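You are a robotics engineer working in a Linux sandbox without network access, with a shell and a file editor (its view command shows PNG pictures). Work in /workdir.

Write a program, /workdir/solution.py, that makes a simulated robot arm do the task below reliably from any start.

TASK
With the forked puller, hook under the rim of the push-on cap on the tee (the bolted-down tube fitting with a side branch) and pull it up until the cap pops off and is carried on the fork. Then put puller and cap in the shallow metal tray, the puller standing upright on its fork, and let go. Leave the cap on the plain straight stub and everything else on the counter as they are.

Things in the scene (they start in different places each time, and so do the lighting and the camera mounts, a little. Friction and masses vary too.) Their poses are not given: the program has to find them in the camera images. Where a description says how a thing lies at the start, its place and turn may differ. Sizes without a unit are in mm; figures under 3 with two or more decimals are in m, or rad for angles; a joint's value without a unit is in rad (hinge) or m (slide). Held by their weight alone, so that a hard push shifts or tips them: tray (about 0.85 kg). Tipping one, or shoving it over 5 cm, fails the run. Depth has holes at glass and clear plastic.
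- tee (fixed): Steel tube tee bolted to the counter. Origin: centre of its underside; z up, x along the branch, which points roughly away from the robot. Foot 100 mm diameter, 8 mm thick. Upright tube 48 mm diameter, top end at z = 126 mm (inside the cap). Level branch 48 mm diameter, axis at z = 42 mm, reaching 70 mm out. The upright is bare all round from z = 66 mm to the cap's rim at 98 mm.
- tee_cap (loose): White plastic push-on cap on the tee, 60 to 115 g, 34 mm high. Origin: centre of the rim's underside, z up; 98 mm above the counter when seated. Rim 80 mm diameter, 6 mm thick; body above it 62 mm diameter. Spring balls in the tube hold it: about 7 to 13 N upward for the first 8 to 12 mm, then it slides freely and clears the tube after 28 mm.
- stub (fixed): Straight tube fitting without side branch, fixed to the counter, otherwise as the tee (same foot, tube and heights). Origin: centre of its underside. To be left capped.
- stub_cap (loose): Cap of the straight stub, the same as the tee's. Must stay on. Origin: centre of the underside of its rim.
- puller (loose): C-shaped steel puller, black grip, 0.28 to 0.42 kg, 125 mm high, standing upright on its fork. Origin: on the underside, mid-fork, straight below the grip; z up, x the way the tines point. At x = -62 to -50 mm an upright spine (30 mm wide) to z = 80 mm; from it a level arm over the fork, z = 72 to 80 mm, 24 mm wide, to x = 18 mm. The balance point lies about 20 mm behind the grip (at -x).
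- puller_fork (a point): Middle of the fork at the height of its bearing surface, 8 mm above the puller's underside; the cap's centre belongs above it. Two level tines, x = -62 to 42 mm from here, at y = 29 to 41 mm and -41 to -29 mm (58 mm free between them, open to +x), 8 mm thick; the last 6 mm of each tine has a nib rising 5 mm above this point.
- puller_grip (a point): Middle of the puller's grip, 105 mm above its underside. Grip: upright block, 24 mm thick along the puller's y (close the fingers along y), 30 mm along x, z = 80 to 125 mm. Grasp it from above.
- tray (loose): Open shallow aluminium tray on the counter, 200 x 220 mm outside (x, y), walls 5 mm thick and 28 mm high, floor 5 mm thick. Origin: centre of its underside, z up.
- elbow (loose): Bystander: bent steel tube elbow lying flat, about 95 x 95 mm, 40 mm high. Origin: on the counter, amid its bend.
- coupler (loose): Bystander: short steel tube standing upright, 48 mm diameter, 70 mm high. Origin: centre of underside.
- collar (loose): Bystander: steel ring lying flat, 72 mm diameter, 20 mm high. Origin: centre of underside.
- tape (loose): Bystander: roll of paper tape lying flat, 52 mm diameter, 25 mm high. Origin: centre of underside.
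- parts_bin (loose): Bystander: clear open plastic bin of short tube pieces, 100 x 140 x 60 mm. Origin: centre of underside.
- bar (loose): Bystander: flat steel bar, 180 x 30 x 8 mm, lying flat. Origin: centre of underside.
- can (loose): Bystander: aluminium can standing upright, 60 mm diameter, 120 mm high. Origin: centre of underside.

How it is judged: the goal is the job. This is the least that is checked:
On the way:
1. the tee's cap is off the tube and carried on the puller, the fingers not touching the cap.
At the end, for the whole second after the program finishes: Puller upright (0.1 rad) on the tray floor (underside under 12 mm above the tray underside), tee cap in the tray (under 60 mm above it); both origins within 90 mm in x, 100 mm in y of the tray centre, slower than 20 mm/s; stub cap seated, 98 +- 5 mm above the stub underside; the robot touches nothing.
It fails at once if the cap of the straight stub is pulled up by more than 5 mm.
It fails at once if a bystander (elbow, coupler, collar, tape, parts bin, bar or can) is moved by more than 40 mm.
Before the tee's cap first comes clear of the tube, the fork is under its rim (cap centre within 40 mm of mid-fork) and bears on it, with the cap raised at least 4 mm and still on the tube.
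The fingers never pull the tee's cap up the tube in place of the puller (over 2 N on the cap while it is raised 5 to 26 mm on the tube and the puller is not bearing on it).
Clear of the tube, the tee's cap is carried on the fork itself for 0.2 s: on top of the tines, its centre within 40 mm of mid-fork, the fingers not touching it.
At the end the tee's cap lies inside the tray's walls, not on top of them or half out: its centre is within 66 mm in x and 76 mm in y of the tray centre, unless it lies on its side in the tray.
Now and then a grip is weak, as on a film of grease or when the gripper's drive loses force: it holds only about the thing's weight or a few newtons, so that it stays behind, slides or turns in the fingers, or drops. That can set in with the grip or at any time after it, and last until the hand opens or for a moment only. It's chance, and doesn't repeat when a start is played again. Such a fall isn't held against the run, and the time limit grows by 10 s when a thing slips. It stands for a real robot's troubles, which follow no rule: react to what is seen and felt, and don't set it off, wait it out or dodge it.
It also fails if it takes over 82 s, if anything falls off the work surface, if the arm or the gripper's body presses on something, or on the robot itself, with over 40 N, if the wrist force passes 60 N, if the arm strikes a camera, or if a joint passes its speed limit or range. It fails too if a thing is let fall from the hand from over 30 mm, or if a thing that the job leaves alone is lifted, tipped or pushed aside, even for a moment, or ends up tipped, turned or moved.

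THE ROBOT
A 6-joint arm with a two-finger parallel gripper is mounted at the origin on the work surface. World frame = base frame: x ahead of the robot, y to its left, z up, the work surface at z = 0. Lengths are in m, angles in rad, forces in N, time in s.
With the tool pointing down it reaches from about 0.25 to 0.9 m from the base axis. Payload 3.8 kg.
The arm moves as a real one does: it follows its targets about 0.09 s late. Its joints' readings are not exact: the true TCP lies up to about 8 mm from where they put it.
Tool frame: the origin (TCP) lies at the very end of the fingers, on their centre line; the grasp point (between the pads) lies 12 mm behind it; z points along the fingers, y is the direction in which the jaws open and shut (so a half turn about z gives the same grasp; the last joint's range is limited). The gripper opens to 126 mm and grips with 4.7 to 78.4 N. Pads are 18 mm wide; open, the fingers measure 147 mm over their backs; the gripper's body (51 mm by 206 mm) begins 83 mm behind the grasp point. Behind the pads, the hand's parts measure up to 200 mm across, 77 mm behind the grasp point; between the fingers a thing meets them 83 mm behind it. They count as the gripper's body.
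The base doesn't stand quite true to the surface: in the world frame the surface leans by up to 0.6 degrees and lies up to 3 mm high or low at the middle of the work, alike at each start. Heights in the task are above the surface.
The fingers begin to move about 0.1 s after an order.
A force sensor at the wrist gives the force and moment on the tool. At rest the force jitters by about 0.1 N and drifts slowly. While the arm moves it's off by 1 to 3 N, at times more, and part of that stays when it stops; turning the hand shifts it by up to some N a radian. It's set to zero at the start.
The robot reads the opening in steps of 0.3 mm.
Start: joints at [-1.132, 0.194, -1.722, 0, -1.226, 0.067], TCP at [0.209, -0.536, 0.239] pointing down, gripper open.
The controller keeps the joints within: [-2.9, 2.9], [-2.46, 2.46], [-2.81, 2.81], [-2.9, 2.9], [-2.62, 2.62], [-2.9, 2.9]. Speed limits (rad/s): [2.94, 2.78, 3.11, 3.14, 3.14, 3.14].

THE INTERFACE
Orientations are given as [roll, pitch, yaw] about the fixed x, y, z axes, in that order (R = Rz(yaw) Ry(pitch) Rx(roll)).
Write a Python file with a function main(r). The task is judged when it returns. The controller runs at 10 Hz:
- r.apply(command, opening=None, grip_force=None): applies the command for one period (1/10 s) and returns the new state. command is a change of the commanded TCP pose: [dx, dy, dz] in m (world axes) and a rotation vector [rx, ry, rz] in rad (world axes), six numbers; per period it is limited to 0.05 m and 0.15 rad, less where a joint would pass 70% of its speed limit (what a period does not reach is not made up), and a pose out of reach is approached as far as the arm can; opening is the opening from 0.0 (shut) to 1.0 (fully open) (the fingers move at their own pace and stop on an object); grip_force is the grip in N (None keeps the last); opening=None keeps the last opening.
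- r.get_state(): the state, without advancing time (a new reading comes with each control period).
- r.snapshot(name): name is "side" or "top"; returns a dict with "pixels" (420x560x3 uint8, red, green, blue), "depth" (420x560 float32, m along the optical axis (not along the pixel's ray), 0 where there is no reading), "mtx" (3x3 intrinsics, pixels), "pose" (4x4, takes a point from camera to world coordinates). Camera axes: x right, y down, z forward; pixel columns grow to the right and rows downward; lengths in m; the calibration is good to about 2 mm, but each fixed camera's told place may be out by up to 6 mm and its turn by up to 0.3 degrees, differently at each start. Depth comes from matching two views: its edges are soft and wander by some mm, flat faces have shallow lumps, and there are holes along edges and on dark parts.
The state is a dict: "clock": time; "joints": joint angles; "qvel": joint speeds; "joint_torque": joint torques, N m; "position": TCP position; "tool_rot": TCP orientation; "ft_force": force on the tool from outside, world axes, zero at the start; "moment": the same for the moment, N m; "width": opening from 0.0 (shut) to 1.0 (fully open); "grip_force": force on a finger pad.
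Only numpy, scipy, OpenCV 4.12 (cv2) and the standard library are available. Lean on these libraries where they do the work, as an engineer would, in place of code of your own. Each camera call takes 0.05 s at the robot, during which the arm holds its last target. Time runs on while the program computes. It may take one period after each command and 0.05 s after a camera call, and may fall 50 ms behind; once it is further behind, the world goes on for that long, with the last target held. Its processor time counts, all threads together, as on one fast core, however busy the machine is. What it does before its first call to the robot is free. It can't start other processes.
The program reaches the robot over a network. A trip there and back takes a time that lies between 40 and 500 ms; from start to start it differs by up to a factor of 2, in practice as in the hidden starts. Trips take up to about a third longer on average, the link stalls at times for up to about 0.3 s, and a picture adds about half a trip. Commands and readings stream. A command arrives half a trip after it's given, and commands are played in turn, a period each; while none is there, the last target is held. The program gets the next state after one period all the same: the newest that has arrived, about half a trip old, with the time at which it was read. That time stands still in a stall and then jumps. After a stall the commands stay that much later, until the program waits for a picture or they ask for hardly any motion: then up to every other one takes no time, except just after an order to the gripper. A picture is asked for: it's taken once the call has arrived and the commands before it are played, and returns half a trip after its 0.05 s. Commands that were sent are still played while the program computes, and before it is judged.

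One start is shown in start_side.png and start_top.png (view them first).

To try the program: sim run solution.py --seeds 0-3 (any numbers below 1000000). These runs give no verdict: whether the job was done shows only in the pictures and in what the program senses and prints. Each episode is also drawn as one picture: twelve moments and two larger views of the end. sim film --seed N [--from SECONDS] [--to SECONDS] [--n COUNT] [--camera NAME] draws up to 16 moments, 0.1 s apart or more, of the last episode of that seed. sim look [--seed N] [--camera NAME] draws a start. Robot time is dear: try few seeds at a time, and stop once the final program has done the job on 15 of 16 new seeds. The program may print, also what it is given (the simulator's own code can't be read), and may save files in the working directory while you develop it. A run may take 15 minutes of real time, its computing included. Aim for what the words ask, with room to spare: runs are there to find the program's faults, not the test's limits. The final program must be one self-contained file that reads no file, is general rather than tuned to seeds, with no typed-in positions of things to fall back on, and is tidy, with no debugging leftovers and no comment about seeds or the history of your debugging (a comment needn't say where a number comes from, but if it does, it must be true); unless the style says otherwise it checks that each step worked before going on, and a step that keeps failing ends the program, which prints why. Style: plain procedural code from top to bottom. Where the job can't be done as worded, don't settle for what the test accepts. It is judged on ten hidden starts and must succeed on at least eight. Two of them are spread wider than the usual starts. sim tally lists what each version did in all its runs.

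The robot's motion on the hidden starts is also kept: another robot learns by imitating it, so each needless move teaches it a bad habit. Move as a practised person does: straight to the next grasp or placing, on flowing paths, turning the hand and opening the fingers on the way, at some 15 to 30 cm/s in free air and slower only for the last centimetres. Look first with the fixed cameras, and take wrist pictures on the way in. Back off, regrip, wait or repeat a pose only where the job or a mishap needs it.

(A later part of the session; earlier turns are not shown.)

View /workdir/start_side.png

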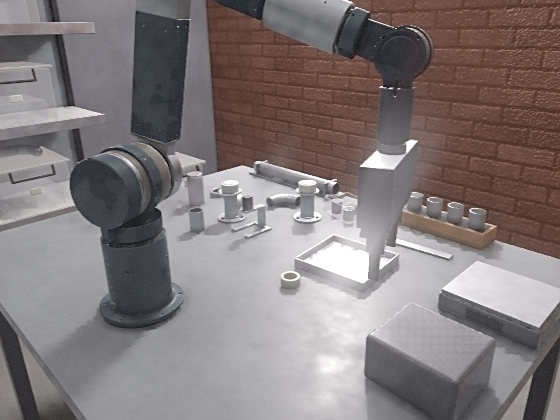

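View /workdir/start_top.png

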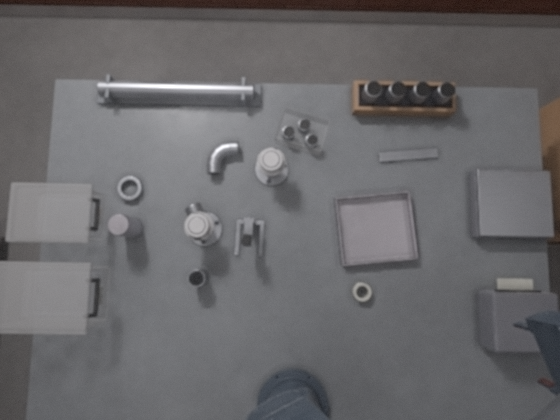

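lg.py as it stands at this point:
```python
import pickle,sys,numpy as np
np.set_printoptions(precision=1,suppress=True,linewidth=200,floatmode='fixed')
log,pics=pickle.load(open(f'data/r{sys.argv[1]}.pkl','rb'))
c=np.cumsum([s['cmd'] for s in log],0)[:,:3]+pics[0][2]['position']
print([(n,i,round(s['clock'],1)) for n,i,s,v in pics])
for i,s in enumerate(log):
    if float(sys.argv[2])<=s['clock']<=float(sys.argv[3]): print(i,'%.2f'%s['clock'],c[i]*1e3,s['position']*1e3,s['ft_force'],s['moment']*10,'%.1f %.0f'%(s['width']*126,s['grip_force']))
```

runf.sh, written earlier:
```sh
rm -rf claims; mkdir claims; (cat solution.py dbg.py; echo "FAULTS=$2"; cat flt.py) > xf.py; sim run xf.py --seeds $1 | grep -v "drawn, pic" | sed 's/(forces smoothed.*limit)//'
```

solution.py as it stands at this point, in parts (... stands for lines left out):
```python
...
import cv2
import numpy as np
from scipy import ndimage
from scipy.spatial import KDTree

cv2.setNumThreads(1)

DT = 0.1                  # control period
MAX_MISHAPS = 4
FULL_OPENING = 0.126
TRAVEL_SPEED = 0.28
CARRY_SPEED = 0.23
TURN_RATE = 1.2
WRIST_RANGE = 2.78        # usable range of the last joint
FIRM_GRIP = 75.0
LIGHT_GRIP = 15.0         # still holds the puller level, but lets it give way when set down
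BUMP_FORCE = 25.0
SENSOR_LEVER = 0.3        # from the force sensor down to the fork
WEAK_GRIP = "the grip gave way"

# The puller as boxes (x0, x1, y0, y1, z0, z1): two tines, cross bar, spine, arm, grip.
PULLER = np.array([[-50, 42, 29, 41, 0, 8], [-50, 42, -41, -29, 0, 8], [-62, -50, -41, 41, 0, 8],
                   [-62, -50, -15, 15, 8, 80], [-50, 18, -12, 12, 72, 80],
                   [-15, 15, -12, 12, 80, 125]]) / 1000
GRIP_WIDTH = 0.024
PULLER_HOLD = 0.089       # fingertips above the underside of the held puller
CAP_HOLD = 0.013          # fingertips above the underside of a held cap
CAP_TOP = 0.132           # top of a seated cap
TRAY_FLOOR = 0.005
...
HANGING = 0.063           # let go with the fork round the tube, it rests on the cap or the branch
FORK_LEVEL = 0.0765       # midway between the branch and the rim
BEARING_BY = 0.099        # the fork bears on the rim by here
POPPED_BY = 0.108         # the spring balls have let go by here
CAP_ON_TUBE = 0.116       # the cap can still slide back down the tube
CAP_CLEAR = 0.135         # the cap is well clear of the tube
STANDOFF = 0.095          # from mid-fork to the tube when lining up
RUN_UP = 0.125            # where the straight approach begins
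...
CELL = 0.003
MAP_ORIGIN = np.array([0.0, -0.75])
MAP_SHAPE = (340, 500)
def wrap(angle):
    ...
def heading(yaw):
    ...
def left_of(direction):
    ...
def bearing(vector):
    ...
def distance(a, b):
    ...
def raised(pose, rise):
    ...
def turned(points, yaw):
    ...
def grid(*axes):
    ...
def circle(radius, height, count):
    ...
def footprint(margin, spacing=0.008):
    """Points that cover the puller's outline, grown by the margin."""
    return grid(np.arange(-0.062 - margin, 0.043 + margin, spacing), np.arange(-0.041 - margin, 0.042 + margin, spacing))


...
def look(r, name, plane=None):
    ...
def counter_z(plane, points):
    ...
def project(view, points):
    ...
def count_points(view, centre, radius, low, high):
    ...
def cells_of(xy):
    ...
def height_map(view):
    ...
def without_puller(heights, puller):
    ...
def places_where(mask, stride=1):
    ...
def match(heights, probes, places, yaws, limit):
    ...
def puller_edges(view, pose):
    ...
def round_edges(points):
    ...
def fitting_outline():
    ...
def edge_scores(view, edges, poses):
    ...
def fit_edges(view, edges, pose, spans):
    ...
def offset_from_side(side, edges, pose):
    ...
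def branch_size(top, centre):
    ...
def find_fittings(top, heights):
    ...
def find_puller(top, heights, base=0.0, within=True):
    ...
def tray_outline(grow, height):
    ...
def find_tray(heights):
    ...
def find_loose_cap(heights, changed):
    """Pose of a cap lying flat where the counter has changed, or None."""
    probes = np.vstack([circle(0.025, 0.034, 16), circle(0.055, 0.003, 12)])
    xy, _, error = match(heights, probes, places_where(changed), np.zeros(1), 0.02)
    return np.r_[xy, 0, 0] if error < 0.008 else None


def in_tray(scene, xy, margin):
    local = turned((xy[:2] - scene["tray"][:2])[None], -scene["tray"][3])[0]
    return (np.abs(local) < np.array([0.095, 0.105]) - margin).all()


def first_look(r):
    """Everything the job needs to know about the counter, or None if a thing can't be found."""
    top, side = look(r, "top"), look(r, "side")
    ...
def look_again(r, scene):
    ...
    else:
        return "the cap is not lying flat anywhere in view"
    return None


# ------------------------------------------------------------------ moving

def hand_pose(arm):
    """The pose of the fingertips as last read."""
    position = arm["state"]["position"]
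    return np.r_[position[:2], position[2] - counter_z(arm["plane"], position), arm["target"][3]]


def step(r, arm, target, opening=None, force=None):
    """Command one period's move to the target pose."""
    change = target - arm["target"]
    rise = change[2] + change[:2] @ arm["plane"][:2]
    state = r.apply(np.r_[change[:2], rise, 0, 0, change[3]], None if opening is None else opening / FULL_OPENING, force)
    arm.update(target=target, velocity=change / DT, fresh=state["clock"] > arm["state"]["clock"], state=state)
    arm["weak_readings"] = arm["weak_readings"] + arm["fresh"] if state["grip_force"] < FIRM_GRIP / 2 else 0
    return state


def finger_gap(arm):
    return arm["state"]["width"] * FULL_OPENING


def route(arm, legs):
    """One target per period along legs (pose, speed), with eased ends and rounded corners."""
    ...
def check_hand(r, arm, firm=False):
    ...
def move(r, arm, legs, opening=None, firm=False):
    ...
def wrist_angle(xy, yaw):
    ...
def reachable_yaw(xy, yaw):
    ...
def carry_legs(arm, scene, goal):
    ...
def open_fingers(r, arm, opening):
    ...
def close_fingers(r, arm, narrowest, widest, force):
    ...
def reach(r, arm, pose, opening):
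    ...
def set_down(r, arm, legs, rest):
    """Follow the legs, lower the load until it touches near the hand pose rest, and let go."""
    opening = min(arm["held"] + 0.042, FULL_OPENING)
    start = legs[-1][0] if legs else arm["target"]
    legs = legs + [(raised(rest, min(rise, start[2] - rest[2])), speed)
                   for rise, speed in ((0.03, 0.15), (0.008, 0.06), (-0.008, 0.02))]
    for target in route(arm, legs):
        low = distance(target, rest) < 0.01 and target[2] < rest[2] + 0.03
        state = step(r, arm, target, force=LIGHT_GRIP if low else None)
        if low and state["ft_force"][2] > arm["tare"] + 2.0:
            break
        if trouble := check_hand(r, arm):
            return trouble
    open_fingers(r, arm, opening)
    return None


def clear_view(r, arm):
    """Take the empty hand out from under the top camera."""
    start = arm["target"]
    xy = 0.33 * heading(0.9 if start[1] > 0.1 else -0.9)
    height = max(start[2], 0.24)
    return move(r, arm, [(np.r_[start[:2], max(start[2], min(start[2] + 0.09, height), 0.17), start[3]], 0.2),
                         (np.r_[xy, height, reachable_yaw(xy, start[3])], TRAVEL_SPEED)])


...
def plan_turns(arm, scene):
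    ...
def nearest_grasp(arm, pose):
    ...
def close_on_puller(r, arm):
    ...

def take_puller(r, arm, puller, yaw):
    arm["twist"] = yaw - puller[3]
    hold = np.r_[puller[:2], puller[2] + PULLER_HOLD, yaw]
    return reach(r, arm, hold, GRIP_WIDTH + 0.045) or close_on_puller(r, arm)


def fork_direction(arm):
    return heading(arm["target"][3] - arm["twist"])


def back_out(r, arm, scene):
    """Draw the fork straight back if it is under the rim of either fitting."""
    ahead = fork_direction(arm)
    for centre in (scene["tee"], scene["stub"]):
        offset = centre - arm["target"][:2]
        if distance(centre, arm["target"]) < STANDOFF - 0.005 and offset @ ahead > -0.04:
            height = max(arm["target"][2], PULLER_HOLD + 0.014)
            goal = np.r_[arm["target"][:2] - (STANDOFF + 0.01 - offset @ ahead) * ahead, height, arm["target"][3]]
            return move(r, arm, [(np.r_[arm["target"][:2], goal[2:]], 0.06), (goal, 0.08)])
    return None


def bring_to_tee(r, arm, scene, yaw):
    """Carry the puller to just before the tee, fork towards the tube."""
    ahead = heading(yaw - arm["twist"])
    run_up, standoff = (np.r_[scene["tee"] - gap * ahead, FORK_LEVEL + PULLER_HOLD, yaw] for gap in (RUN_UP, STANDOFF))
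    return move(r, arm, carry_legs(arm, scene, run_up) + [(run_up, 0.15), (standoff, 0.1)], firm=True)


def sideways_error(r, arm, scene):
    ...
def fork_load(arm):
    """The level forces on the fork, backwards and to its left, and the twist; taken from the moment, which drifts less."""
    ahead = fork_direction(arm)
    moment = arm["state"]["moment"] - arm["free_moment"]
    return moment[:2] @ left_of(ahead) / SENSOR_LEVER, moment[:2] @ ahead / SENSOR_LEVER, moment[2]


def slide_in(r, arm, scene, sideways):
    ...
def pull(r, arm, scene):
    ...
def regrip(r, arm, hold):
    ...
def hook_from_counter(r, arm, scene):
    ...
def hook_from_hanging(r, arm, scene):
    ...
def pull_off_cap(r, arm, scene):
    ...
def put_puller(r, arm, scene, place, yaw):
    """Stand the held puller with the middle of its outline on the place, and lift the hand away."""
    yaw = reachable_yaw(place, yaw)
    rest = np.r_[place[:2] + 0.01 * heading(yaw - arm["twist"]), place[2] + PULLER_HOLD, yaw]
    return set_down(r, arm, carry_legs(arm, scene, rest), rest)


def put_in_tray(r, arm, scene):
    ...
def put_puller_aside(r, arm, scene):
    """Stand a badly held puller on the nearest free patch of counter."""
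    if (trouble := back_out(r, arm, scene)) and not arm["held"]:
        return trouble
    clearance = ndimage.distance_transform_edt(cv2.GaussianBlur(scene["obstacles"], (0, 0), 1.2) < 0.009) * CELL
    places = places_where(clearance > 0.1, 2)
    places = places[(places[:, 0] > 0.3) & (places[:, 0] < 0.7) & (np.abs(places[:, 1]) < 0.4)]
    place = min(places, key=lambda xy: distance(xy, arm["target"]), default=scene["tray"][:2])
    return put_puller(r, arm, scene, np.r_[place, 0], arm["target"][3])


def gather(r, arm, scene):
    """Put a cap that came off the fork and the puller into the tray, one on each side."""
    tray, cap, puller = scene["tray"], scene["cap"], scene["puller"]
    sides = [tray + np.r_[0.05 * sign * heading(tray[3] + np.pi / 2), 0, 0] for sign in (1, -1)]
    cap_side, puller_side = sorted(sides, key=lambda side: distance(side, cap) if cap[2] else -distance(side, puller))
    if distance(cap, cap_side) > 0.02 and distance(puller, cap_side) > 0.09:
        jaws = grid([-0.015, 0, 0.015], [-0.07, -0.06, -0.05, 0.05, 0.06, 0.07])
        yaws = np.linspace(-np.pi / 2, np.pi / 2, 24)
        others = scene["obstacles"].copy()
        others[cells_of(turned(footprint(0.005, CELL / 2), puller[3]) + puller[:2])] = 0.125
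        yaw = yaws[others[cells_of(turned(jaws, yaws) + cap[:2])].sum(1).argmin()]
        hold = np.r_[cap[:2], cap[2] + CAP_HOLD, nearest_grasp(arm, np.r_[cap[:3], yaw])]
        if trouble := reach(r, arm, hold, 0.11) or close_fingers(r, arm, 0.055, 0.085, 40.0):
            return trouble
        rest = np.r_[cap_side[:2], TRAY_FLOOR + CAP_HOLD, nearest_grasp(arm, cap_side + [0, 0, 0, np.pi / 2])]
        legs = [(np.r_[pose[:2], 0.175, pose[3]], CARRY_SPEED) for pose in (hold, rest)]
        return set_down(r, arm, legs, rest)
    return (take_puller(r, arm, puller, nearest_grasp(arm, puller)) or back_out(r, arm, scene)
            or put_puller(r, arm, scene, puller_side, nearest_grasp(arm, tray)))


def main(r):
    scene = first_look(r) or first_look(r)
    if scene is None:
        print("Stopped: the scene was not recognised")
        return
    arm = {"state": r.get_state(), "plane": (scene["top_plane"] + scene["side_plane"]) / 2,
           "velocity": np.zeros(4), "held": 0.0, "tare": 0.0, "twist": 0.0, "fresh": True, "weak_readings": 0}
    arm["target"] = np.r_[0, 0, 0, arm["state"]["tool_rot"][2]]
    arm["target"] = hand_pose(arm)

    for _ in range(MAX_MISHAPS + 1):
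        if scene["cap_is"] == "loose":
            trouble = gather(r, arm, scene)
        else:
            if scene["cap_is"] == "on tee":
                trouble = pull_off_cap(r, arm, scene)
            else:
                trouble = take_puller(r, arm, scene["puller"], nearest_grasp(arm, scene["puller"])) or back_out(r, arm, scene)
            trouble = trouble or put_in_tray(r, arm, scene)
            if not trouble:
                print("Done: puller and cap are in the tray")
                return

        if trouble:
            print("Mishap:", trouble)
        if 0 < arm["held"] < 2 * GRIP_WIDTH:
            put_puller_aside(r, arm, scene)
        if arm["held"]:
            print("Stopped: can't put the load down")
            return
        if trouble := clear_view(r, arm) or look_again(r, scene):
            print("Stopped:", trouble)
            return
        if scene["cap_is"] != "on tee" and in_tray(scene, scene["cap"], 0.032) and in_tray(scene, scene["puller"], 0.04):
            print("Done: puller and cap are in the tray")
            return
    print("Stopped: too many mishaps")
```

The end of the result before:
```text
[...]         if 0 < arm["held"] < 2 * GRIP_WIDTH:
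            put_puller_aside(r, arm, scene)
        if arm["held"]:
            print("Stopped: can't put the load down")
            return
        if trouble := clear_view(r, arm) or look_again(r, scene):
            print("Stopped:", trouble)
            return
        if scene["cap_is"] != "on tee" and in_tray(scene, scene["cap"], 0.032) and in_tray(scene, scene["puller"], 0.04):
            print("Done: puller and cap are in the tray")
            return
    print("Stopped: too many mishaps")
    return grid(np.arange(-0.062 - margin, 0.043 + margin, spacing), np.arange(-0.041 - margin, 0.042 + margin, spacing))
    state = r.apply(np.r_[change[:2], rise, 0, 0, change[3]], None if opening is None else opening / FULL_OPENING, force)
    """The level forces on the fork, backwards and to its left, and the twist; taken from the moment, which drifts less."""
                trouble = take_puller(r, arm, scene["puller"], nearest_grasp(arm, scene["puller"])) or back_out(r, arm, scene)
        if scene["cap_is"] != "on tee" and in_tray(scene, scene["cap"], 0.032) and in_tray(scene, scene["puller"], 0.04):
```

```bash
cd /workdir; python3 lg.py 4586954558 3.5 9 | cut -c1-130 | awk 'NR%1==0' | head -50; python3 - <<'E'
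s=open('solution.py').read()
def rep(a,b):
    global s
    assert s.count(a)==1,(s.count(a),a); s=s.replace(a,b)
rep("BUMP_FORCE = 25.0","BUMP_FORCE = 32.0")
rep("    return grid(np.arange(-0.062 - margin, 0.043 + margin, spacing), np.arange(-0.041 - margin, 0.042 + margin, spacing))",
"    return grid(np.arange(-0.062 - margin, 0.043 + margin, spacing),\n                np.arange(-0.041 - margin, 0.042 + margin, spacing))")
rep("""    state = r.apply(np.r_[change[:2], rise, 0, 0, change[3]], None if opening is None else opening / FULL_OPENING, force)
""","""    share = None if opening is None else opening / FULL_OPENING
    state = r.apply(np.r_[change[:2], rise, 0, 0, change[3]], share, force)
""")
rep('"""The level forces on the fork, backwards and to its left, and the twist; taken from the moment, which drifts less."""','"""The forces on the fork, backwards and to its left, and its twist, all from the wrist moment."""')
rep('on the place, and lift the hand away."""','on the place, and let go."""')
a=s.index('def back_out');b=s.index('def bring_to_tee')
s=s[:a]+'''def back_out(r, arm, scene, gap=0.085):
    """Draw the fork straight back if a fitting's rim is over it or less than the gap ahead of mid-fork."""
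    start, ahead = arm["target"], fork_direction(arm)
    for centre in (scene["tee"], scene["stub"]):
        offset = centre - start[:2]
        if start[2] < CAP_CLEAR + PULLER_HOLD and -0.04 < offset @ ahead < gap and abs(offset @ left_of(ahead)) < 0.06:
            lifted = raised(start, max(0.0, PULLER_HOLD + 0.014 - start[2]))
            back = lifted - np.r_[(gap + 0.015 - offset @ ahead) * ahead, 0, 0]
            return move(r, arm, [(lifted, 0.06), (back, 0.08)])
    return None


'''+s[b:]
rep('''    if (trouble := back_out(r, arm, scene)) and not arm["held"]:
        return trouble
''','''    back_out(r, arm, scene, RUN_UP - 0.015)
    if not arm["held"]:
        return
''')
rep('''    return put_puller(r, arm, scene, np.r_[place, 0], arm["target"][3])''','''    put_puller(r, arm, scene, np.r_[place, 0], arm["target"][3])''')
rep('''def in_tray(scene, xy, margin):
    local = turned((xy[:2] - scene["tray"][:2])[None], -scene["tray"][3])[0]
''','''def in_tray(scene, points, margin):
    """Whether the point or points lie inside the tray's walls by the margin."""
    local = turned(np.atleast_2d(points)[:, :2] - scene["tray"][:2], -scene["tray"][3])
''')
rep('''    if trouble == WEAK_GRIP and (arm["target"][:2] - scene["tee"]) @ fork_direction(arm) > -0.012 \\
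            and distance(arm["target"], scene["tee"]) < 0.04:
''','''    offset = arm["target"][:2] - scene["tee"]
    if trouble == WEAK_GRIP and np.linalg.norm(offset) < 0.04 and offset @ fork_direction(arm) > -0.012 and (
            arm["target"][2] < CAP_CLEAR + PULLER_HOLD):
''')
rep('''    if trouble == WEAK_GRIP and np.linalg.norm(offset) < 0.04 and offset @ fork_direction(arm) > -0.012 and (
            arm["target"][2] < CAP_CLEAR + PULLER_HOLD):
''','''    round_tube = np.linalg.norm(offset) < 0.04 and offset @ fork_direction(arm) > -0.012
    if trouble == WEAK_GRIP and round_tube and arm["target"][2] < CAP_CLEAR + PULLER_HOLD:
''')
rep('''def fork_direction(arm):
    return heading(arm["target"][3] - arm["twist"])


''','')
rep('''def finger_gap(arm):''','''def fork_direction(arm):
    return heading(arm["target"][3] - arm["twist"])


def finger_gap(arm):''')
rep('''def back_out(r''','''def pick_up_puller(r, arm, scene):
    """Take the puller where it was last seen, ready to be lifted."""
    return take_puller(r, arm, scene["puller"], nearest_grasp(arm, scene["puller"])) or back_out(r, arm, scene)


def back_out(r''')
rep('''    return (take_puller(r, arm, puller, nearest_grasp(arm, puller)) or back_out(r, arm, scene)
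            or put_puller(r, arm, scene, puller_side, nearest_grasp(arm, tray)))''','''    return pick_up_puller(r, arm, scene) or put_puller(r, arm, scene, puller_side, nearest_grasp(arm, tray))''')
rep('''def hand_pose(arm):''','''def start_arm(r, scene):
    """What is kept track of about the arm."""
    state, plane = r.get_state(), (scene["top_plane"] + scene["side_plane"]) / 2
    x, y, z = state["position"]
    return {"state": state, "plane": plane,
            "target": np.array([x, y, z - counter_z(plane, state["position"]), state["tool_rot"][2]]),
            "velocity": np.zeros(4),       # of the target
            "fresh": True,                 # the last reading was a new one
            "held": 0.0,                   # width of the thing in the fingers
            "twist": 0.0,                  # tool yaw less the held puller's yaw
            "weak_readings": 0,            # readings in a row with little force on the pads
            "tare": 0.0,                   # upward force read with the hand empty
            "free_moment": np.zeros(3)}    # moment read with the fork touching nothing


def hand_pose(arm):''')
s=s[:s.index('def main(r)')]+'''def both_in_tray(scene):
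    outline = turned(footprint(0), scene["puller"][3]) + scene["puller"][:2]
    return scene["cap_is"] != "on tee" and in_tray(scene, scene["cap"], 0.032) and in_tray(scene, outline, -0.003)


def main(r):
    scene = first_look(r) or first_look(r)
    if scene is None:
        print("Stopped: the scene was not recognised in two looks")
        return
    arm = start_arm(r, scene)

    for _ in range(MAX_ROUNDS):
        if scene["cap_is"] == "on tee":
            trouble = pull_off_cap(r, arm, scene) or put_in_tray(r, arm, scene)
        elif scene["cap_is"] == "on fork":
            trouble = pick_up_puller(r, arm, scene) or put_in_tray(r, arm, scene)
        else:
            trouble = gather(r, arm, scene)
        if trouble:
            print("Mishap:", trouble)
        elif scene["cap_is"] != "loose":
            break

        if 0 < arm["held"] < 2 * GRIP_WIDTH:
            put_puller_aside(r, arm, scene)
        trouble = "can't put the load down" if arm["held"] else clear_view(r, arm) or look_again(r, scene)
        if trouble:
            print("Stopped:", trouble)
            return
        if both_in_tray(scene):
            break
    else:
        print("Stopped: too many mishaps")
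        return
    print("Done: puller and cap are in the tray")
'''
rep("MAX_MISHAPS = 4","MAX_ROUNDS = 5            # of acting and, if need be, looking again")
rep('''    start = legs[-1][0] if legs else arm["target"]
    legs = legs + [(raised(rest, min(rise, start[2] - rest[2])), speed)''','''    legs = legs + [(raised(rest, min(rise, legs[-1][0][2] - rest[2])), speed)''')
rep('''    height = max(start[2], 0.24)
    return move(r, arm, [(np.r_[start[:2], max(start[2], min(start[2] + 0.09, height), 0.17), start[3]], 0.2),
                         (np.r_[xy, height, reachable_yaw(xy, start[3])], TRAVEL_SPEED)])''','''    aside = np.r_[xy, max(start[2], 0.24), reachable_yaw(xy, start[3])]
    return move(r, arm, [(raised(start, min(0.15, aside[2] - start[2])), 0.2), (aside, TRAVEL_SPEED)])''')
open('solution.py','w').write(s)
s=open('flt.py').read()
s+='''
_cp=close_on_puller
_U=[]
def close_on_puller(r,arm):
    k,_,v=_F['f']
    if k in('slid','turn') and not _F.get('used'):
        _F['used']=1; l=left_of(fork_direction(arm))
        c=np.array([0,0,v/4,0,0,0]) if k=='slid' else np.r_[0,0,0,l*v/4,0]
        for i in range(7): _apply(r,c*(i<4))
        _U.extend([0*c]*9+[-c]*4)
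    return _cp(r,arm)
_fa=_R.apply
_R.apply=lambda s,c,o=None,g=None:_fa(s,c+(_U.pop(0) if _U else 0),o,g)
'''
open('flt.py','w').write(s)
E
awk 'length>120' solution.py; bash runf.sh 38-43 "[('slid','x',.012),('slid','x',.022),('turn','x',.3),('turn','x',.15),('turn','x',-.12),('grease','bring_to_tee',1)]"
```

```text
[('top', 0, 0.1), ('side', 0, 0.3), ('top', 70, 7.6), ('side', 123, 13.4), ('side', 230, 24.3)]
30 3.53 [440.1  10.4  86.9] [440.7   9.9  91.5] [-1.1 -0.1 -0.8] [-0.0  0.1 -0.0] 69.0 0
31 3.63 [440.1  10.4  86.9] [440.7   9.9  88.9] [-1.1 -0.4 -0.4] [0.2 0.2 0.0] 69.0 0
32 3.73 [440.1  10.4  86.9] [441.1   9.9  88.7] [-0.5 -0.2  0.4] [ 0.1  0.1 -0.1] 68.7 0
33 3.83 [440.1  10.4  86.9] [441.1   9.9  88.7] [-0.8 -0.2  0.1] [-0.0  0.2 -0.2] 53.4 0
34 3.93 [440.1  10.4  86.9] [441.2   9.9  88.7] [-1.7 -0.3  0.5] [-0.1  1.0 -0.0] 31.9 0
35 4.03 [440.1  10.4  86.9] [441.3   9.9  88.8] [-0.9  0.2  1.9] [ 0.0 -0.6  0.2] 23.7 73
36 4.13 [440.1  10.4  88.1] [441.3   9.9  88.8] [-0.8  0.1  2.1] [-0.3 -0.8  0.2] 23.7 73
37 4.23 [440.1  10.4  93.1] [441.3   9.9  88.8] [-0.7  0.1  2.0] [-0.3 -0.7  0.1] 23.7 73
38 4.33 [440.1  10.4 103.1] [441.2   9.9  88.8] [ 1.0 -0.1 -0.1] [-0.7 -3.8  0.4] 23.7 73
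39 4.43 [440.4  11.3 116.7] [436.1   9.4  90.9] [-0.8 -0.8 -3.6] [ 0.3 -0.6  0.1] 23.7 73
40 4.53 [441.9  15.5 130.6] [433.8   9.1 101.2] [-1.2 -0.8 -4.1] [ 0.4  0.3 -0.0] 23.7 73
41 4.63 [445.3  25.5 143.0] [437.8  10.3 118.0] [-0.5 -0.8 -2.6] [-0.1 -0.9  0.0] 23.7 73
42 4.73 [450.6  41.4 152.9] [441.5  15.6 133.4] [-0.5 -1.0 -2.9] [-0.7 -0.5  0.0] 23.7 73
43 4.83 [457.3  61.0 159.3] [445.9  27.2 145.9] [-1.9 -1.0 -1.9] [-0.4  1.3 -0.2] 23.7 21
44 4.93 [464.4  82.1 162.2] [453.1  44.9 157.0] [-1.1  0.0 -0.8] [-0.6  0.4 -0.1] 23.5 17
45 5.03 [464.8  82.7 160.4] [461.3  65.6 165.4] [-0.7 -0.3  0.3] [-0.1  0.0 -0.1] 3.7 0
46 5.13 [464.8  82.7 162.1] [467.5  82.3 167.5] [0.2 2.0 0.5] [ 1.7 -0.8 -0.1] 0.6 0
47 5.23 [464.8  82.7 168.8] [467.1  84.4 164.9] [-0.5 -0.2 -0.4] [ 0.3 -0.3  0.2] 0.6 0
48 5.33 [464.8  82.7 182.1] [464.2  83.6 164.7] [-1.0 -0.2 -0.6] [ 0.1  0.3 -0.1] 0.6 0
49 5.43 [464.6  82.4 200.2] [460.7  82.7 168.6] [-1.5 -0.6 -1.5] [-0.3  0.6 -0.1] 0.6 0
50 5.53 [462.5  79.7 217.8] [461.5  82.7 183.7] [-0.3  0.4 -0.5] [0.1 0.1 0.3] 0.6 0
51 5.63 [456.0  71.2 230.1] [462.8  82.2 203.5] [-1.1  0.7  0.6] [ 0.4 -0.2 -0.0] 0.6 0
52 5.73 [444.1  55.5 236.1] [461.1  78.5 220.9] [-0.1  0.4  1.4] [ 0.7 -0.5 -0.1] 0.6 0
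53 5.83 [428.3  34.8 237.6] [456.0  68.7 234.1] [-0.0  0.2  1.1] [ 0.8 -0.6 -0.1] 0.6 0
54 5.93 [411.4  12.5 237.6] [445.3  52.1 241.2] [-0.8  1.1  0.2] [ 0.4 -0.6 -0.2] 0.6 0
55 6.03 [394.4  -9.8 237.7] [428.3  30.5 241.8] [-1.1 -0.6  0.2] [ 0.1 -0.1 -0.2] 0.6 0
56 6.13 [377.5 -32.0 237.7] [410.3   7.7 241.3] [-1.2  0.5 -0.2] [-0.0  0.2 -0.2] 0.6 0
57 6.23 [360.5 -54.3 237.8] [393.2 -14.9 241.4] [ 0.1 -0.2  0.3] [-0.0  0.2 -0.1] 0.6 0
58 6.33 [343.6 -76.6 237.9] [376.5 -37.4 241.6] [-0.7 -0.6  0.1] [ 0.0 -0.0  0.0] 0.6 0
59 6.43 [326.6 -98.9 237.9] [359.6 -59.9 241.8] [-0.9  0.3 -0.5] [-0.0  0.0 -0.1] 0.6 0
60 6.53 [ 309.6 -121.2  238.0] [342.7 -82.4 241.9] [-1.2  0.6 -0.4] [ 0.0  0.1 -0.0] 0.6 0
61 6.63 [ 292.7 -143.5  238.1] [ 325.9 -104.9  242.1] [-2.1 -0.4  0.6] [-0.0  0.1 -0.1] 0.6 0
62 6.73 [ 275.7 -165.7  238.1] [ 309.0 -127.4  242.2] [-1.2  0.3 -0.5] [-0.1  0.1  0.2] 0.6 0
63 6.83 [ 258.8 -188.0  238.2] [ 292.1 -150.0  242.3] [-1.0 -0.8 -0.8] [-0.0  0.0  0.1] 0.6 0
64 6.93 [ 241.8 -210.3  238.2] [ 275.2 -172.6  242.5] [-1.1 -0.6 -0.3] [ 0.0  0.0 -0.1] 0.6 0
65 7.03 [ 226.0 -231.0  238.3] [ 258.2 -195.2  242.6] [-1.1  0.7 -0.3] [-0.1 -0.0 -0.1] 0.6 0
66 7.13 [ 214.0 -246.8  238.3] [ 240.5 -216.7  242.6] [-0.8 -0.7 -0.8] [-0.2  0.1 -0.1] 0.6 0
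67 7.23 [ 207.5 -255.4  238.4] [ 223.1 -234.5  241.6] [-1.0 -0.5  0.3] [-0.2  0.6 -0.0] 0.6 0
68 7.33 [ 205.4 -258.2  238.4] [ 210.8 -247.6  241.1] [-1.7 -0.8 -0.0] [-0.6  0.6 -0.1] 0.6 0
69 7.43 [ 205.1 -258.5  238.4] [ 204.8 -254.8  241.1] [-1.6 -0.6  0.2] [-0.4  0.8  0.0] 0.6 0
70 7.80 [ 206.6 -256.7  238.0] [ 205.1 -258.5  239.6] [-0.7 -0.2  0.1] [-0.1  0.0  0.0] 0.6 0
71 7.90 [ 212.3 -249.5  236.6] [ 205.2 -258.7  239.5] [-0.9 -0.4  0.1] [-0.2  0.1  0.1] 0.8 0
72 8.00 [ 223.9 -235.1  233.8] [ 207.9 -257.1  239.5] [-1.2 -0.6  0.6] [-0.4  0.7 -0.3] 16.1 0
73 8.10 [ 239.8 -215.3  229.9] [ 216.8 -249.9  238.9] [-1.6 -1.0  0.3] [-0.8  0.4 -0.0] 37.6 0
74 8.20 [ 257.1 -193.7  225.6] [ 229.9 -234.7  235.5] [-1.8 -2.0  0.8] [-0.6  0.6  0.0] 59.9 0
75 8.30 [ 274.4 -172.1  221.4] [ 246.1 -214.0  231.2] [-1.9 -0.2  0.5] [-0.3  0.3 -0.2] 67.8 0
76 8.40 [ 291.7 -150.5  217.1] [ 263.9 -192.0  228.0] [-1.1 -0.5 -0.4] [ 0.1  0.1 -0.0] 69.0 0
77 8.50 [ 309.0 -128.9  212.9] [ 282.1 -170.1  225.4] [-1.9 -0.6  1.3] [-0.0  0.0  0.1] 69.0 0
78 8.60 [ 326.3 -107.3  208.6] [ 298.5 -147.7  220.0] [ 0.0 -0.7  0.8] [-0.1 -0.0  0.2] 69.0 0
seed 38: ran (31.15 s, 0.23 s of it while the program computed)
  peaks : {'wrist_N': 27.98, 'joint_speed': 0.37}
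  printed:
    FAULT ('slid', 'x', 0.022)
    slide_in the fork did not seat round the tube skew 0.00 side 4.8 extra -3.4 depth -49.9 steps 25 Fmax 16.4
    Mishap: the fork did not seat round the tube
    slide_in None skew 0.00 side 4.0 extra 0.0 depth 10.6 steps 32 Fmax 1.0
    Done: puller and cap are in the tray
    LOG data/r4673301278.pkl
seed 39: ran (17.42 s, 0.13 s of it while the program computed)
  peaks : {'wrist_N': 9.24, 'joint_speed': 0.31}
  printed:
    FAULT ('turn', 'x', 0.15)
    slide_in None skew 0.35 side -0.0 extra 2.4 depth -0.2 steps 25 Fmax 1.7
    Done: puller and cap are in the tray
    LOG data/r4663416205.pkl
seed 40: ran (32.02 s, 0.21 s of it while the program computed)
  peaks : {'wrist_N': 28.53, 'joint_speed': 0.48}
  printed:
    FAULT ('turn', 'x', 0.3)
    slide_in the fork did not seat round the tube skew 0.00 side 2.6 extra 3.4 depth -58.1 steps 23 Fmax 15.6
    Mishap: the fork did not seat round the tube
    slide_in None skew 0.00 side 1.2 extra 0.0 depth 10.8 steps 33 Fmax 3.0
    Done: puller and cap are in the tray
    LOG data/r4679032194.pkl
seed 41: ran (19.15 s, 0.13 s of it while the program computed)
  peaks : {'wrist_N': 27.06, 'joint_speed': 0.29}
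  printed:
    FAULT ('slid', 'x', 0.012)
    slide_in None skew -0.00 side -0.6 extra -2.5 depth 8.9 steps 31 Fmax 11.5
    Done: puller and cap are in the tray
    LOG data/r4661174542.pkl
seed 42: ran (19.33 s, 0.11 s of it while the program computed)
  peaks : {'wrist_N': 29.52, 'joint_speed': 0.37}
  printed:
    FAULT ('turn', 'x', -0.12)
    slide_in None skew 0.00 side 8.0 extra -0.0 depth 18.5 steps 39 Fmax 3.4
    Done: puller and cap are in the tray
    LOG data/r4682133757.pkl
seed 43: ran (25.27 s, 0.13 s of it while the program computed)
  peaks : {'wrist_N': 28.17, 'joint_speed': 0.31}
  printed:
    FAULT ('grease', 'bring_to_tee', 1)
    inject at 4.35 [0.4251 0.1152 0.0938]
    slide_in None skew -0.00 side -2.6 extra 1.6 depth 39.6 steps 51 Fmax 2.5
    The grip gave way; taking the puller afresh
    slide_in None skew -0.00 side 0.0 extra 0.0 depth 32.1 steps 8 Fmax 2.1
    Done: puller and cap are in the tray
    LOG data/r4687975329.pkl
6 run
```

```bash
cd /workdir; sim run solution.py --seeds 100-107 | sed 's/(forces smoothed.*limit)//'; sim run solution.py --seeds 108-115 | sed 's/(forces smoothed.*limit)//'
python3 - <<'E'
import cv2,glob,numpy as np,os
ims=[]
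for s in range(100,116):
    a=cv2.imread(max(glob.glob(f'pics/film_*_{s}.png'),key=os.path.getmtime))
    ims.append(np.vstack([cv2.resize(a[760:1050,90:530],(440,290)),cv2.resize(a[830:1020,780:1100],(440,261))]))
cv2.imwrite('a.png',np.vstack([np.hstack(ims[i:i+4]) for i in (0,4)]));cv2.imwrite('b.png',np.vstack([np.hstack(ims[i:i+4]) for i in (8,12)]))
E
```

View /workdir/a.png

View /workdir/b.png

```text
seed 100: ran (17.87 s, 0.09 s of it while the program computed)
  peaks : {'wrist_N': 31.0, 'joint_speed': 0.31}
  printed:
    Done: puller and cap are in the tray
seed 101: ran (18.99 s, 0.1 s of it while the program computed)
  peaks : {'wrist_N': 30.87, 'joint_speed': 0.48}
  printed:
    Done: puller and cap are in the tray
seed 102: ran (17.53 s, 0.1 s of it while the program computed)
  peaks : {'wrist_N': 31.96, 'joint_speed': 0.34}
  printed:
    Done: puller and cap are in the tray
seed 103: ran (18.02 s, 0.09 s of it while the program computed)
  peaks : {'wrist_N': 31.72, 'joint_speed': 0.38}
  printed:
    Done: puller and cap are in the tray
seed 104: ran (19.77 s, 0.08 s of it while the program computed)
  peaks : {'wrist_N': 33.2, 'joint_speed': 0.33}
  printed:
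    Done: puller and cap are in the tray
seed 105: ran (17.61 s, 0.09 s of it while the program computed)
  peaks : {'wrist_N': 32.08, 'joint_speed': 0.32}
  printed:
    Done: puller and cap are in the tray
seed 106: ran (19.44 s, 0.07 s of it while the program computed)
  peaks : {'wrist_N': 32.31, 'joint_speed': 0.28}
  printed:
    Done: puller and cap are in the tray
seed 107: ran (17.09 s, 0.08 s of it while the program computed)
  peaks : {'wrist_N': 32.8, 'joint_speed': 0.33}
  printed:
    Done: puller and cap are in the tray
seed 100 drawn, picture: /workdir/pics/film_79_100.png
seed 101 drawn, picture: /workdir/pics/film_79_101.png
seed 102 drawn, picture: /workdir/pics/film_79_102.png
seed 103 drawn, picture: /workdir/pics/film_79_103.png
seed 104 drawn, picture: /workdir/pics/film_79_104.png
seed 105 drawn, picture: /workdir/pics/film_79_105.png
seed 106 drawn, picture: /workdir/pics/film_79_106.png
seed 107 drawn, picture: /workdir/pics/film_79_107.png
8 run
seed 108: ran (17.27 s, 0.09 s of it while the program computed)
  peaks : {'wrist_N': 33.07, 'joint_speed': 0.29}
  printed:
    Done: puller and cap are in the tray
seed 109: ran (33.51 s, 0.1 s of it while the program computed)
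  peaks : {'wrist_N': 28.09, 'joint_speed': 0.4}
  printed:
    Mishap: the fork did not seat round the tube
    Done: puller and cap are in the tray
seed 110: ran (19.22 s, 0.08 s of it while the program computed)
  peaks : {'wrist_N': 29.28, 'joint_speed': 0.32}
  printed:
    Done: puller and cap are in the tray
seed 111: ran (19.62 s, 0.1 s of it while the program computed)
  peaks : {'wrist_N': 29.78, 'joint_speed': 0.45}
  printed:
    Done: puller and cap are in the tray
seed 112: ran (18.23 s, 0.07 s of it while the program computed)
  peaks : {'wrist_N': 28.53, 'joint_speed': 0.44}
  printed:
    Done: puller and cap are in the tray
seed 113: ran (18.1 s, 0.08 s of it while the program computed)
  peaks : {'wrist_N': 29.99, 'joint_speed': 0.46}
  printed:
    Done: puller and cap are in the tray
seed 114: ran (17.99 s, 0.1 s of it while the program computed)
  peaks : {'wrist_N': 27.99, 'joint_speed': 0.35}
  printed:
    Done: puller and cap are in the tray
seed 115: ran (20.32 s, 0.07 s of it while the program computed)
  peaks : {'wrist_N': 32.9, 'joint_speed': 0.33}
  printed:
    Done: puller and cap are in the tray
seed 108 drawn, picture: /workdir/pics/film_87_108.png
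seed 109 drawn, picture: /workdir/pics/film_87_109.png
seed 110 drawn, picture: /workdir/pics/film_87_110.png
seed 111 drawn, picture: /workdir/pics/film_87_111.png
seed 112 drawn, picture: /workdir/pics/film_87_112.png
seed 113 drawn, picture: /workdir/pics/film_87_113.png
seed 114 drawn, picture: /workdir/pics/film_87_114.png
seed 115 drawn, picture: /workdir/pics/film_87_115.png
8 run
```

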